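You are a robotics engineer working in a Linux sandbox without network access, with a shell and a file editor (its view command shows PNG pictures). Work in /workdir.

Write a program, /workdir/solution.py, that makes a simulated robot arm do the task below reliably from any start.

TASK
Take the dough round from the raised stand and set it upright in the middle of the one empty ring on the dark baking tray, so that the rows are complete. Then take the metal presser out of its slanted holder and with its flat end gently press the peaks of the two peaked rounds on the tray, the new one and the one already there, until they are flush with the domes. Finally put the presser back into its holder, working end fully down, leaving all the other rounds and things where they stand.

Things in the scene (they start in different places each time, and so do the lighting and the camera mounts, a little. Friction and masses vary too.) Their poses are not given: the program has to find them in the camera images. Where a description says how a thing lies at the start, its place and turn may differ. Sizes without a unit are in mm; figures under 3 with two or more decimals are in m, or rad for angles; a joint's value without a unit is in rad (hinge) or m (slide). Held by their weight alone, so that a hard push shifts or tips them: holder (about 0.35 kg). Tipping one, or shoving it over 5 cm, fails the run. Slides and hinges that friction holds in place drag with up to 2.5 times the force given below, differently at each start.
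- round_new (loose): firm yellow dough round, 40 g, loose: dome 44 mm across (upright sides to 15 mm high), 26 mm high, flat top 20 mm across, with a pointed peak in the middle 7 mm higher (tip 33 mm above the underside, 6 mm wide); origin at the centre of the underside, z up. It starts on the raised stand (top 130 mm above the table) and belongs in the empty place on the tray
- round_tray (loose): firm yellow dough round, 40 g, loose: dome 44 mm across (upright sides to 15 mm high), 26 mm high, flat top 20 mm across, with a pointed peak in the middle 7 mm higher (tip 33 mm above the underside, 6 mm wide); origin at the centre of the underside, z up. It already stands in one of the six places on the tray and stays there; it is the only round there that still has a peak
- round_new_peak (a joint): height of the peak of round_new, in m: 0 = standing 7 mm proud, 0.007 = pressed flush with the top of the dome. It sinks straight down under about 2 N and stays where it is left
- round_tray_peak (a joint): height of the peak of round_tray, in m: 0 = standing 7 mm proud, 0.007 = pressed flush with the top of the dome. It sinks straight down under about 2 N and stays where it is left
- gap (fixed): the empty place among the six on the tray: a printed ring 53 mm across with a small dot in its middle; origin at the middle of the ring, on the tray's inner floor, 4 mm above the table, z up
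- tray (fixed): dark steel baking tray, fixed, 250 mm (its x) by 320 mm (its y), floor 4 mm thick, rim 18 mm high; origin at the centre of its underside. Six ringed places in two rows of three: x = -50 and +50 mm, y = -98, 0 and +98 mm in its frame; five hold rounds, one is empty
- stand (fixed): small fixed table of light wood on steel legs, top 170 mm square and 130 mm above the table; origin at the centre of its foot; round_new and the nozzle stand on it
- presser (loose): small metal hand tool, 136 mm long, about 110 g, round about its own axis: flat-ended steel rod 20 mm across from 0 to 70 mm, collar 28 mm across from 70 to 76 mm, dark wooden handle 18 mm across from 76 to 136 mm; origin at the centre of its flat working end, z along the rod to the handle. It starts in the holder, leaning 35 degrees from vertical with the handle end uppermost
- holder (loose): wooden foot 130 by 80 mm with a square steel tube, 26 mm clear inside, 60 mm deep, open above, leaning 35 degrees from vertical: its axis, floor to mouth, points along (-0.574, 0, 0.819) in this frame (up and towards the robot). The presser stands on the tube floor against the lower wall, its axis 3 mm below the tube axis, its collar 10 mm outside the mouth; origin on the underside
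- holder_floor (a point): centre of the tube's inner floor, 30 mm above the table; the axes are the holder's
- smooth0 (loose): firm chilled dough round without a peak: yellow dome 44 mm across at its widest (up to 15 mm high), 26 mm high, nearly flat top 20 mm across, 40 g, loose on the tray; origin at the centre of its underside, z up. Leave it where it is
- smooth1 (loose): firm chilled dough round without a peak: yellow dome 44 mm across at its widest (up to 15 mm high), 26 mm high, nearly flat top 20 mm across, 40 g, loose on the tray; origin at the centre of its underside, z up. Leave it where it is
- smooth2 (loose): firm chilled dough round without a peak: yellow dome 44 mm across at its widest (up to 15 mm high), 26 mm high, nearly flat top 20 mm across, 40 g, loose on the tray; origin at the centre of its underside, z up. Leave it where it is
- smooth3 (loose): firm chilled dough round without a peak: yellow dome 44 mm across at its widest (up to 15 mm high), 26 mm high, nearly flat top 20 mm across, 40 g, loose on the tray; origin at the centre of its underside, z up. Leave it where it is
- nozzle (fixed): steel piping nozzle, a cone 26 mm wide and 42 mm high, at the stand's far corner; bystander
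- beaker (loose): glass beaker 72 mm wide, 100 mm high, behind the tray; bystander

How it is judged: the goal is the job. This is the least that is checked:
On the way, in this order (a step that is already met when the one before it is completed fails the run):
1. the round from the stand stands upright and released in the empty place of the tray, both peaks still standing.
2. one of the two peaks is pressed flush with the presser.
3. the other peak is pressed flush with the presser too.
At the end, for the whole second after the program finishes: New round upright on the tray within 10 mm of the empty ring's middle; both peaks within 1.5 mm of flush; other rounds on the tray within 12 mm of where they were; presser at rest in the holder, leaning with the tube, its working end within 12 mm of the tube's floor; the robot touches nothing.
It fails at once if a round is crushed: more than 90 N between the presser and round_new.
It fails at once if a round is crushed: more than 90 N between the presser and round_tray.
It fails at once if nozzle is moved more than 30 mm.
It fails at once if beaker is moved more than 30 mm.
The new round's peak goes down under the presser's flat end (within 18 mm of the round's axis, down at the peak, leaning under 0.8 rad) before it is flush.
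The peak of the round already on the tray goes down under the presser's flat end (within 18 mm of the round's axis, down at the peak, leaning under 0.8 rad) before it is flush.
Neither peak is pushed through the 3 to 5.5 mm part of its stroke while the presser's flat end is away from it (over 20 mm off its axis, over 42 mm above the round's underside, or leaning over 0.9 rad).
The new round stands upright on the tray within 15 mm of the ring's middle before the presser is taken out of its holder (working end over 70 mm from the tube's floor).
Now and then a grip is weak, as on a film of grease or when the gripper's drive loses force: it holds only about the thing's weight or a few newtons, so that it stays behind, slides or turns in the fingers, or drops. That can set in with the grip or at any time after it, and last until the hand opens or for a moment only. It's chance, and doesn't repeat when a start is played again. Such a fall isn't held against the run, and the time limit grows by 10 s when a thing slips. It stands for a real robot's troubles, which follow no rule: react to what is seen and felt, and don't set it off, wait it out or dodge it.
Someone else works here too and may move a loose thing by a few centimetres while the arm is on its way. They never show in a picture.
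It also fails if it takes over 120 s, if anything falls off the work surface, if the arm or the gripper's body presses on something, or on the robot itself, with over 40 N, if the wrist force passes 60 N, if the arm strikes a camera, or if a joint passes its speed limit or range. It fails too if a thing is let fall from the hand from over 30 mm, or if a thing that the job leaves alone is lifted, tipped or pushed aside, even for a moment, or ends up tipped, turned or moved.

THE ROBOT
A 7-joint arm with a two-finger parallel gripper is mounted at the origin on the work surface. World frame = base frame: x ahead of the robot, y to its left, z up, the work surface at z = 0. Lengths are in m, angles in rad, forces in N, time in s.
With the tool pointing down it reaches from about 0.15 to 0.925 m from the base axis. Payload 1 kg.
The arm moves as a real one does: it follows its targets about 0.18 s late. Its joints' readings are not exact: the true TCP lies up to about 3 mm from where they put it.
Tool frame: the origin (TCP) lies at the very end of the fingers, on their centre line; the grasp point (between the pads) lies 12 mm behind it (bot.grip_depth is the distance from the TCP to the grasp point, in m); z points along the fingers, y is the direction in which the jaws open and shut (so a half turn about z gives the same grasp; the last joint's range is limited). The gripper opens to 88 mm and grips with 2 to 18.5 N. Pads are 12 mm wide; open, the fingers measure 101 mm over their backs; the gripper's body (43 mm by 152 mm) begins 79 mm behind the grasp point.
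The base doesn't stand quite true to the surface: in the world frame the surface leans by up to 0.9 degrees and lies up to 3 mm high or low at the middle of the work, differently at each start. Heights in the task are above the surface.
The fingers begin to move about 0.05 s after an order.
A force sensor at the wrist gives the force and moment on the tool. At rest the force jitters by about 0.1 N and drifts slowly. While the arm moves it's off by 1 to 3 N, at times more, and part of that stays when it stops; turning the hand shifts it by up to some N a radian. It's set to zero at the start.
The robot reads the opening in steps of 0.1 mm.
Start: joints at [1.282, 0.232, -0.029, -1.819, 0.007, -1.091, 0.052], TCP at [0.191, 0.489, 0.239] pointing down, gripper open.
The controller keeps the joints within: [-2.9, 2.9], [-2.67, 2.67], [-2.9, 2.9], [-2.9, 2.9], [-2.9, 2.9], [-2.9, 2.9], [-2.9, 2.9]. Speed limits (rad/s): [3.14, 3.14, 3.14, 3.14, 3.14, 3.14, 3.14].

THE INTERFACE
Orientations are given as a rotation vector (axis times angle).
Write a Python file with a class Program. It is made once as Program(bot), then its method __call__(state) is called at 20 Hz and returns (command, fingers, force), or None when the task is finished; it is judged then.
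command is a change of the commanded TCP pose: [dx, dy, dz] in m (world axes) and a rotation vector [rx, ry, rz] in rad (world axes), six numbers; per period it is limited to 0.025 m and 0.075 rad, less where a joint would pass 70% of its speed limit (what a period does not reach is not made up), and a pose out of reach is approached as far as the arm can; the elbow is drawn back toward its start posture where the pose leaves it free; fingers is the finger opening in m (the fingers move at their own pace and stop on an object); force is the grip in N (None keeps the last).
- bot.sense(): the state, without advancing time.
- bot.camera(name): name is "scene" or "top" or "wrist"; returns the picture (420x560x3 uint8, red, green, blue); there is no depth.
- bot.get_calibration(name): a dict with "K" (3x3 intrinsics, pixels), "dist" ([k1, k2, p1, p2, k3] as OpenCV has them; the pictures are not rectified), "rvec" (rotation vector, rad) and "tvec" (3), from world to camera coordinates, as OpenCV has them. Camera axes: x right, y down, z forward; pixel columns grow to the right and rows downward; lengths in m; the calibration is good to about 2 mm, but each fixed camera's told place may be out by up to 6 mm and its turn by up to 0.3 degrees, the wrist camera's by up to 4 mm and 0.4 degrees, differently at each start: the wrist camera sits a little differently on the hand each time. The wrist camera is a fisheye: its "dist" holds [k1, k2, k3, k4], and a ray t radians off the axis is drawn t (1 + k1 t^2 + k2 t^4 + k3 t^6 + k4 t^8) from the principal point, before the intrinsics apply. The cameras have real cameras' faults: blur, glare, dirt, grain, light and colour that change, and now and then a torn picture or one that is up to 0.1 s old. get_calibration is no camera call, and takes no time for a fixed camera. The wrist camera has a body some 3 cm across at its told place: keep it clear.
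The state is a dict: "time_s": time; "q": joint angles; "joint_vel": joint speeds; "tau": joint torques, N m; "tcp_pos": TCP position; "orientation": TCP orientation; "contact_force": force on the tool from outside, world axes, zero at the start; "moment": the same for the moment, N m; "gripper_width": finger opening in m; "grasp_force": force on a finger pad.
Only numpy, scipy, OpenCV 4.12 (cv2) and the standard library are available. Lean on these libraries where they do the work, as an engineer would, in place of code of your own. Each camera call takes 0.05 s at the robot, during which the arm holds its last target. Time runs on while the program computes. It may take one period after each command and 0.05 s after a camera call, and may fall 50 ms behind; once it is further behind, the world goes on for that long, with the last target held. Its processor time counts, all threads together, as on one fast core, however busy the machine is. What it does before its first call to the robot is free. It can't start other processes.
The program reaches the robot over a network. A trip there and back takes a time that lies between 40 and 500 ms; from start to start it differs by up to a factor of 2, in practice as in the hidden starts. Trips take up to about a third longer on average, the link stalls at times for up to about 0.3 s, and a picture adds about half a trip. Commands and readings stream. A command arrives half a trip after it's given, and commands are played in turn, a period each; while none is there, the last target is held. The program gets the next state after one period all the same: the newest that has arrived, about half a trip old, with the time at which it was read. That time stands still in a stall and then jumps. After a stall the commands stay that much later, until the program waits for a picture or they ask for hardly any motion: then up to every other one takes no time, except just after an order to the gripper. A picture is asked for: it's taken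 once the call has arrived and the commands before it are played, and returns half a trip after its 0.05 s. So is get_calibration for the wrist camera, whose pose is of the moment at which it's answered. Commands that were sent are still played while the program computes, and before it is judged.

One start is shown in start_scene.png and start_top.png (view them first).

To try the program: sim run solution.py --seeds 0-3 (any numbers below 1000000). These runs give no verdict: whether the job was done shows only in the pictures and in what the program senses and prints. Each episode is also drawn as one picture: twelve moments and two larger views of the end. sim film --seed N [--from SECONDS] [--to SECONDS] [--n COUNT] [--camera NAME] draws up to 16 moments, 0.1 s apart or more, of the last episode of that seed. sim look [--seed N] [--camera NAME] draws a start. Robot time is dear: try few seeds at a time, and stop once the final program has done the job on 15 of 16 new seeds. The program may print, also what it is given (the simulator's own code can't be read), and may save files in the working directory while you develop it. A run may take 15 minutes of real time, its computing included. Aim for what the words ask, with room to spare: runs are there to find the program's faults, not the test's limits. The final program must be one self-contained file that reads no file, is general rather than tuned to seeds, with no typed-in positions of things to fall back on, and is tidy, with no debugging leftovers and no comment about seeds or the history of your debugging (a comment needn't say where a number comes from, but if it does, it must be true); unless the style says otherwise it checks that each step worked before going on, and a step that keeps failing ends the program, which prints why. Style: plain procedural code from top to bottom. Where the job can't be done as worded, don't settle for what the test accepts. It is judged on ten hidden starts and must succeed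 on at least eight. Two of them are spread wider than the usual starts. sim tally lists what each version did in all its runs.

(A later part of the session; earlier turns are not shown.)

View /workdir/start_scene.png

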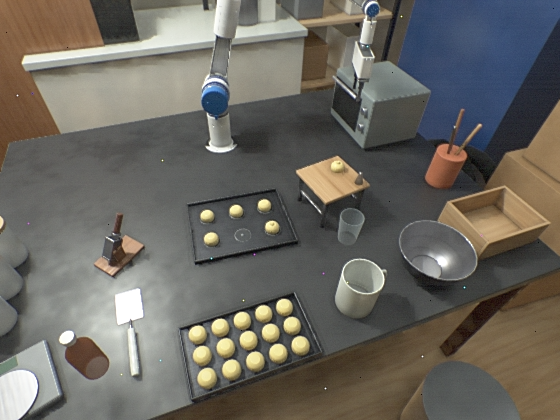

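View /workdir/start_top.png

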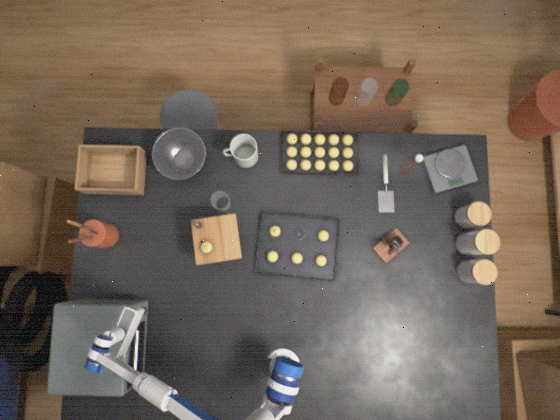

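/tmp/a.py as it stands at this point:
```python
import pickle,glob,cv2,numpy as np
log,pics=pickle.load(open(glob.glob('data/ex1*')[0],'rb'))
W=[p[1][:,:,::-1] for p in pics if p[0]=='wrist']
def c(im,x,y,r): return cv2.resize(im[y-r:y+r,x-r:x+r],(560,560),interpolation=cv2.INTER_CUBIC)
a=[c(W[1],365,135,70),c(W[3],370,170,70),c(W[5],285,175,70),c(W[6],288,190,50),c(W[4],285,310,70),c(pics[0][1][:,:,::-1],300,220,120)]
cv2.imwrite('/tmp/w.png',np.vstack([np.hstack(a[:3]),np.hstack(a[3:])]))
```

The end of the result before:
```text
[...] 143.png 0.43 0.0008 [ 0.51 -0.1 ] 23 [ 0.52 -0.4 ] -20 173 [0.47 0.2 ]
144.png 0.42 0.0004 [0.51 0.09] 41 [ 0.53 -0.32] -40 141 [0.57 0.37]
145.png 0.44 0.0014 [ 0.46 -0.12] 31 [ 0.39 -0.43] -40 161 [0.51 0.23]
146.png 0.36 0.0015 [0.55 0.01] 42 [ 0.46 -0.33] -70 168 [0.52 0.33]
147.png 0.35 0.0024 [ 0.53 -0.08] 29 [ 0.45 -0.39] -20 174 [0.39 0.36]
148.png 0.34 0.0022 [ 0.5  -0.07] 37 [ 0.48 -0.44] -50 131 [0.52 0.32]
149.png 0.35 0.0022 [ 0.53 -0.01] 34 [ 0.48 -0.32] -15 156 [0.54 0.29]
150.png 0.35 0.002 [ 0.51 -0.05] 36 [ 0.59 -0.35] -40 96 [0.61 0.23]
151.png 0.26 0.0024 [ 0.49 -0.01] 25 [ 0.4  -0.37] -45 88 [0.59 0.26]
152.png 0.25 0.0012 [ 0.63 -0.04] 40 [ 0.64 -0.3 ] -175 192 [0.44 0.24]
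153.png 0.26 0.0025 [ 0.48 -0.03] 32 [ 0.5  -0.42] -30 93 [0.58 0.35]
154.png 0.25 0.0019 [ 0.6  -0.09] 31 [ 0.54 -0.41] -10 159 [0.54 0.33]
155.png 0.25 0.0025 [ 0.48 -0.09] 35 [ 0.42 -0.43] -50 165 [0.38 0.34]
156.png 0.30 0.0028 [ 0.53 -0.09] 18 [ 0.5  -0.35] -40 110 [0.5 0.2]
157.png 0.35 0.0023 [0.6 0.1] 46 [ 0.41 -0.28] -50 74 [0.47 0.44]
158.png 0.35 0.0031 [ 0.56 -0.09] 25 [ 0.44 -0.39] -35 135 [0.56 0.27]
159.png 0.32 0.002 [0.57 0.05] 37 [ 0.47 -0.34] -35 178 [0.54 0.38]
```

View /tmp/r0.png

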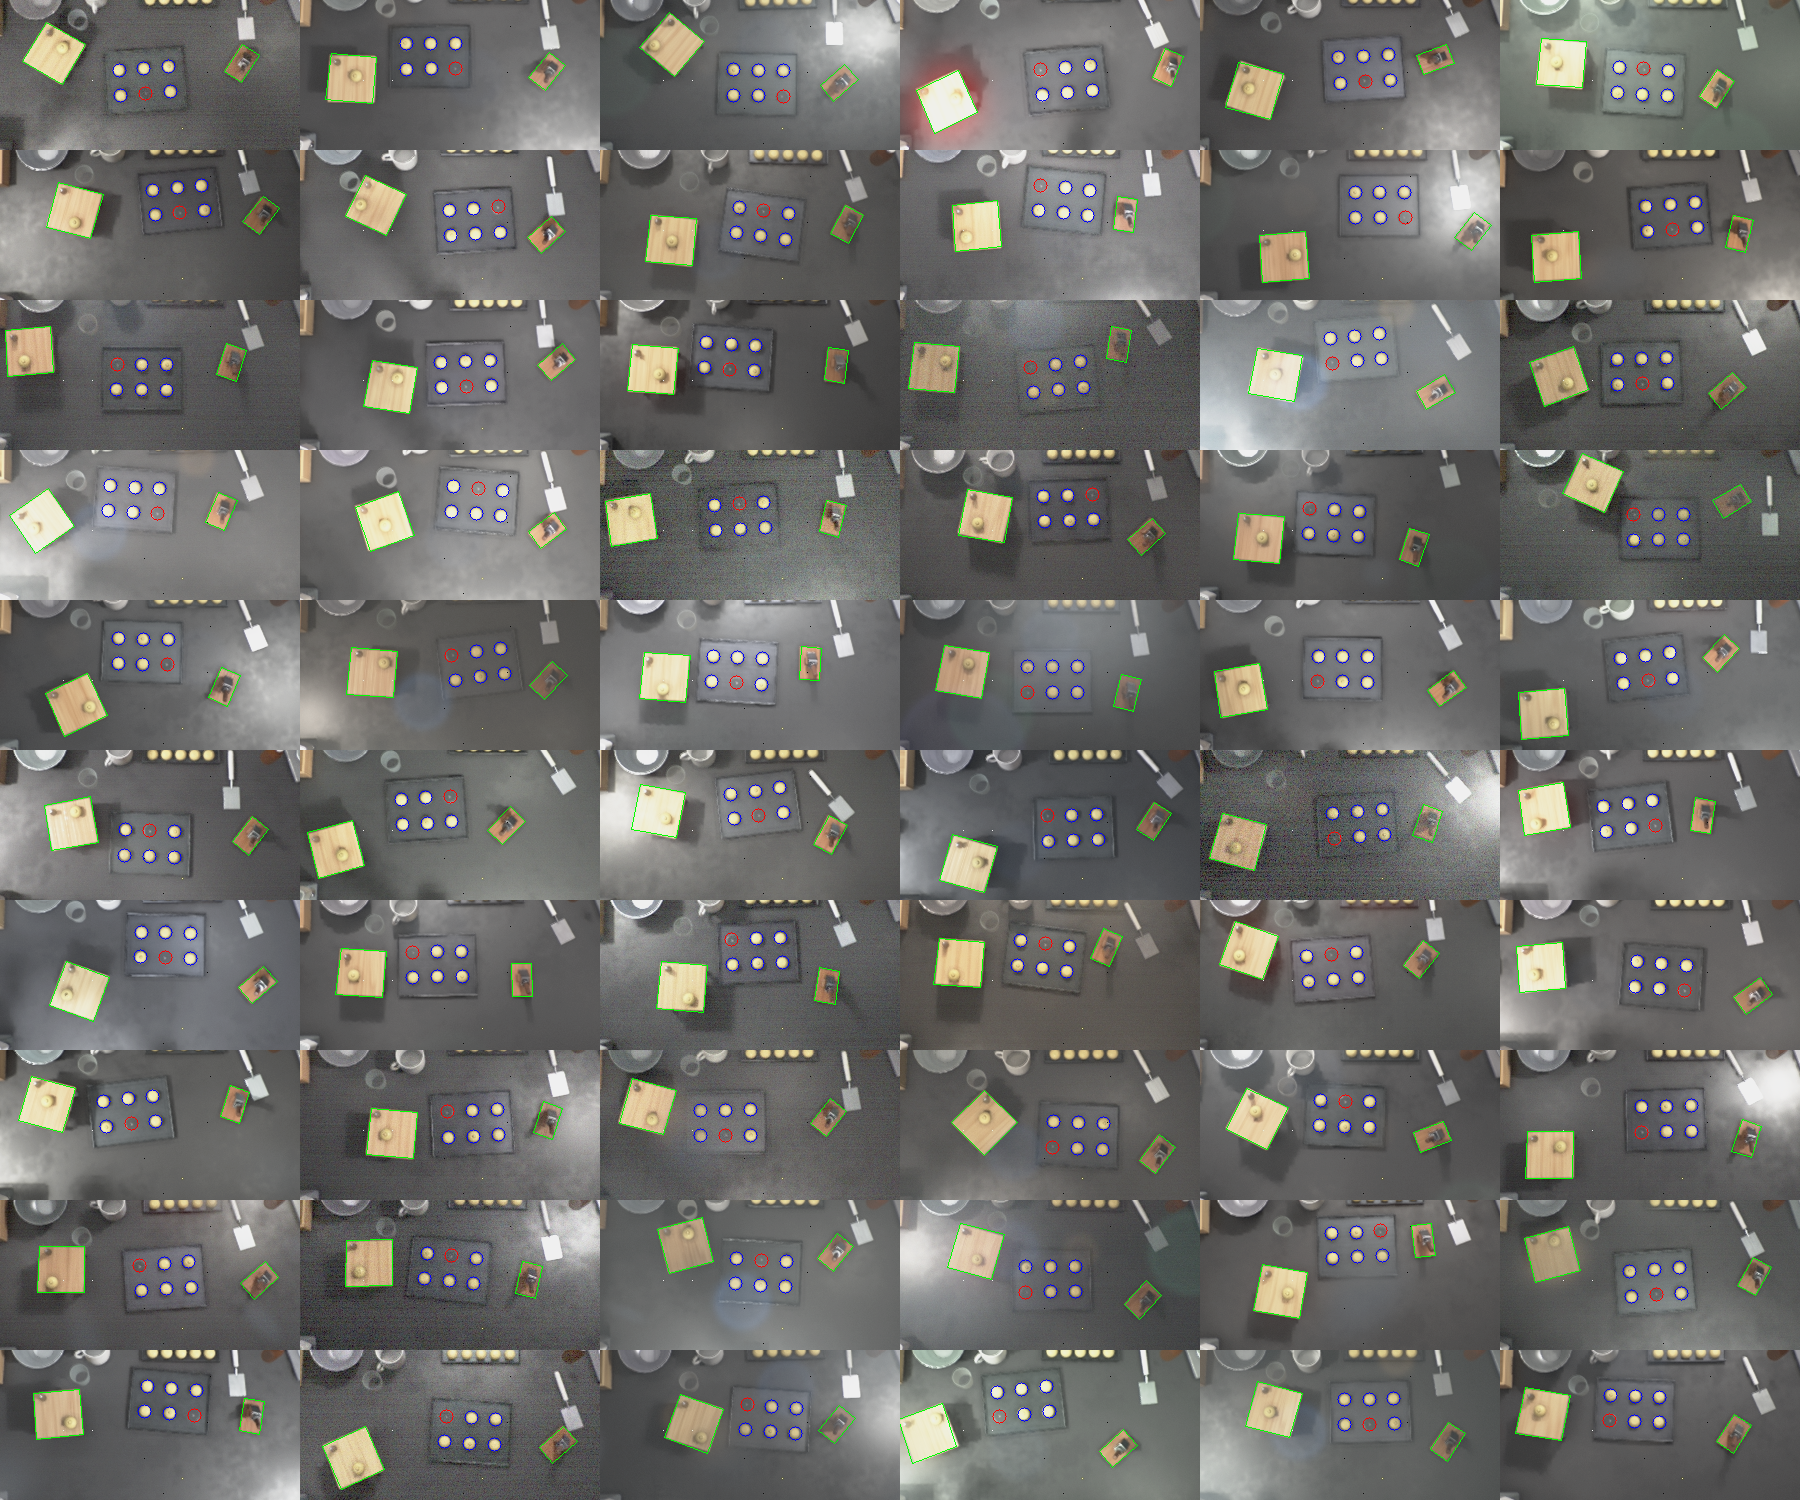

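```bash
cd /workdir; cat dev/base.py > dev/explore2.py; cat >> dev/explore2.py <<'E'
import pickle,time
def down(a): return Rot.from_euler('z',a)*Rot.from_euler('x',np.pi)
class Program:
    def __init__(s,bot):
        s.bot=bot; s.log=[]; s.pics={}; s.g=s.run()
    def __call__(s,state):
        s.st=state
        try: c=next(s.g)
        except StopIteration:
            pickle.dump((s.log,s.pics,s.info),open('/workdir/data/ex2_%d.pkl'%int(time.time()*100),'wb')); return None
        s.log.append((state,c,s.p.copy()))
        return c
    def pic(s,key,n='wrist'):
        im=s.bot.camera(n); st=s.bot.sense(); cal=s.bot.get_calibration(n) if n!='wrist' or key=='start' else None
        s.pics[key]=(im,cal,st); return im,cal
    def move(s,p,R,v=0.4,w=1.3,hold=9):
        p=np.array(p,float); d=p-s.p; rv=(R*s.R.inv()).as_rotvec()
        T=max(np.linalg.norm(d)/v,np.linalg.norm(rv)/w,0.3)*1.5; n=int(T/0.05)+1
        u0=0
        for i in range(1,n+1):
            t=i/n; u=t*t*(3-2*t)
            s.p=s.p+d*(u-u0)
            yield (np.r_[d,rv]*(u-u0),s.f,None); u0=u
        s.R=R
        for i in range(hold): yield (np.zeros(6),s.f,None)
    def run(s):
        s.p=np.array(s.st['tcp_pos']); s.R=Rot.from_rotvec(s.st['orientation']); s.f=0.088
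        tray,holder,stand=s.info=survey(*s.pic('top','top')); s.pic('start')
        c=stand[1]; a=np.arctan2(c[1],c[0])
        u=np.array([np.cos(a),np.sin(a)])
        yield from s.move(np.r_[c,0.23],down(a)); s.pic('s0')
        s.f=0.06
        yield from s.move(np.r_[c+0.02*u,0.185],down(a)); s.pic('s1')
        s.f=0.088
        c=tray[1]+rot_z(tray[2])[:2,:2]@[0,-0.049]
        yield from s.move(np.r_[c,0.2],down(0),hold=0)
        yield from s.move(np.r_[c,0.10],down(1.2)); s.pic('t1')
        yield from s.move(np.r_[c,0.10],down(-1.2)); s.pic('t2')
        s.f=0.0
        yield from s.move(np.r_[c,0.05],down(0)); s.pic('t0')
        yield from s.move(np.r_[c,0.012],down(0),hold=16)
        f0=s.st['contact_force'][2]
        while s.st['contact_force'][2]-f0<5 and s.p[2]>-0.008:
            s.p[2]-=0.00015; yield(np.array([0,0,-0.00015,0,0,0]),s.f,None)
        for i in range(15): yield(np.zeros(6),s.f,None)
        print('touch',s.p,s.st['tcp_pos'],s.st['contact_force'][2]-f0,s.st['gripper_width'])
        yield from s.move(np.r_[c,0.2],down(0),hold=0); s.f=0.06
        c=holder[1]; a=holder[2]
        if a<-2: a+=np.pi
        u=np.array([np.cos(a),np.sin(a)])
        yield from s.move(np.r_[c-0.12*u,0.17],down(a)); s.pic('h0')
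        yield from s.move(np.r_[c-0.04*u,0.165],down(a)); s.pic('h1')
        yield from s.move(np.r_[c-0.04*u,0.165],down(a+1.3)); s.pic('h2')
E
sim run dev/explore2.py --seeds 103; sim run dev/explore2.py --seeds 115;  sim run dev/explore2.py --seeds 127; sim run dev/explore2.py --seeds 132
cat > /tmp/a.py <<'E'
import pickle,glob,cv2,numpy as np
from scipy.spatial.transform import Rotation as Rot
np.set_printoptions(precision=4,suppress=True,linewidth=150)
rows=[]
for f in sorted(glob.glob('data/ex2*')):
    log,pics,info=pickle.load(open(f,'rb'))
    im,cal,st=pics['start']
    Rc=Rot.from_rotvec(cal['rvec']).as_matrix(); C=-Rc.T@cal['tvec']; Rt=Rot.from_rotvec(st['orientation']).as_matrix()
    print(Rt.T@(C-st['tcp_pos']),(Rt.T@Rc.T).ravel(),cal['K'].ravel()[[0,2,4,5]])
    rows.append([pics[k][0][:,:,::-1] for k in('s0','s1','t0','t1','h0','h1')])
for st,c,p in log:
    if p[2]<0.008: print('%.2f'%st['time_s'],'%.2f %.2f'%(p[2]*1e3,st['tcp_pos'][2]*1e3),st['contact_force'])
cv2.imwrite('/tmp/r0.png',np.vstack([np.hstack(r[:3]) for r in rows]))
cv2.imwrite('/tmp/r1.png',np.vstack([np.hstack(r[3:]) for r in rows]))
E
python3 /tmp/a.py
```

View /tmp/r0.png

View /tmp/r1.png

```text
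seed 103: ran (28.71 s, 0.16 s of it while the program computed)
  peaks (forces smoothed over 0.04 s; joint_speed as a share of its limit): {'wrist_N': 18.8, 'joint_speed': 0.38}
  printed:
    touch [ 0.4584485  -0.11022156 -0.0006    ] [ 0.45879766 -0.11030182  0.00169398] 18.0668967055488 0.0005149999999999999
seed 103 drawn, picture: /workdir/pics/film_2_103.png
1 run
seed 115: ran (28.52 s, 0.22 s of it while the program computed)
  peaks (forces smoothed over 0.04 s; joint_speed as a share of its limit): {'wrist_N': 18.3, 'joint_speed': 0.38}
  printed:
    touch [0.46577109 0.02359944 0.00195   ] [0.46608058 0.02404809 0.00473909] 17.446842967673465 0.0005149999999999999
seed 115 drawn, picture: /workdir/pics/film_3_115.png
1 run
seed 127: ran (31.02 s, 0.16 s of it while the program computed)
  peaks (forces smoothed over 0.04 s; joint_speed as a share of its limit): {'wrist_N': 19.0, 'joint_speed': 0.38}
  printed:
    touch [ 4.92546195e-01  2.99722923e-02 -4.50000000e-04] [0.4928693  0.03037984 0.00234323] 18.081782494558862 0.0005149999999999999
seed 127 drawn, picture: /workdir/pics/film_4_127.png
1 run
seed 132: ran (30.19 s, 0.19 s of it while the program computed)
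  peaks (forces smoothed over 0.04 s; joint_speed as a share of its limit): {'wrist_N': 14.54, 'joint_speed': 0.37}
  printed:
    touch [ 0.61218262 -0.07371571  0.00555   ] [ 0.6122873  -0.07373143  0.00854592] 13.519206149416956 0.0005149999999999999
seed 132 drawn, picture: /workdir/pics/film_5_132.png
1 run
[ 0.0833 -0.0145 -0.1479] [ 0.     -0.9501 -0.3118  1.     -0.0002  0.0007 -0.0007 -0.3118  0.9501] [215.6945 269.5635 215.7505 221.323 ]
[ 0.0833 -0.0145 -0.1479] [ 0.     -0.9501 -0.3118  1.     -0.0002  0.0007 -0.0008 -0.3118  0.9501] [215.6945 269.5635 215.7505 221.323 ]
[ 0.0833 -0.0145 -0.1479] [ 0.     -0.9501 -0.3118  1.     -0.0002  0.0007 -0.0008 -0.3118  0.9501] [215.6945 269.5635 215.7505 221.323 ]
[ 0.0833 -0.0145 -0.1479] [ 0.     -0.9501 -0.3118  1.     -0.0002  0.0007 -0.0007 -0.3118  0.9501] [215.6945 269.5635 215.7505 221.323 ]
19.49 7.95 10.42 [ 0.0135 -1.1096  0.296 ]
19.54 7.80 10.24 [-0.104  -1.0085  0.0879]
19.60 7.65 10.11 [-0.1295 -1.1365  0.1143]
19.65 7.50 9.95 [ 0.0954 -1.1664  0.1583]
19.72 7.35 9.73 [ 0.0661 -1.1601  0.1958]
19.77 7.20 9.59 [ 0.0338 -1.1971  0.1799]
19.79 7.05 9.51 [ 0.0064 -1.1441  0.1864]
19.84 6.90 9.37 [ 0.0961 -1.2625  0.1105]
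19.92 6.75 9.14 [ 0.037  -1.2735  0.1266]
19.97 6.60 9.01 [ 0.1405 -1.1726  0.0958]
19.99 6.45 8.94 [ 0.2376 -1.1052  0.0798]
20.02 6.30 8.85 [ 0.1548 -1.1376  0.0674]
20.07 6.15 8.71 [ 0.1135 -1.1359  0.5059]
20.15 6.00 8.68 [-0.3169 -1.068   1.8244]
20.20 5.85 8.65 [-0.7411 -0.8665  2.6687]
20.26 5.70 8.64 [-1.2741 -0.8311  3.709 ]
20.31 5.55 8.64 [-1.643  -0.6667  4.8297]
20.35 5.55 8.62 [-2.0451 -0.5857  5.8215]
20.40 5.55 8.62 [-2.4305 -0.4276  6.6661]
20.46 5.55 8.61 [-2.7526 -0.3902  7.4209]
20.51 5.55 8.59 [-2.9066 -0.2805  8.0084]
20.55 5.55 8.60 [-3.1436 -0.2041  8.5482]
20.60 5.55 8.59 [-3.3595 -0.0998  9.1663]
20.64 5.55 8.57 [-3.6799 -0.0657  9.6866]
20.69 5.55 8.56 [-3.9918  0.0335 10.337 ]
20.74 5.55 8.57 [-4.1429  0.0912 10.973 ]
20.79 5.55 8.55 [-4.3932  0.0732 11.6234]
20.83 5.55 8.55 [-4.7209  0.2717 12.2049]
20.88 5.55 8.54 [-5.0116  0.3282 12.8433]
20.93 5.55 8.55 [-5.1633  0.4291 13.1247]
20.98 5.55 8.54 [-5.1636  0.3814 13.3176]
21.02 5.55 8.53 [-5.1933  0.4314 13.3752]
```

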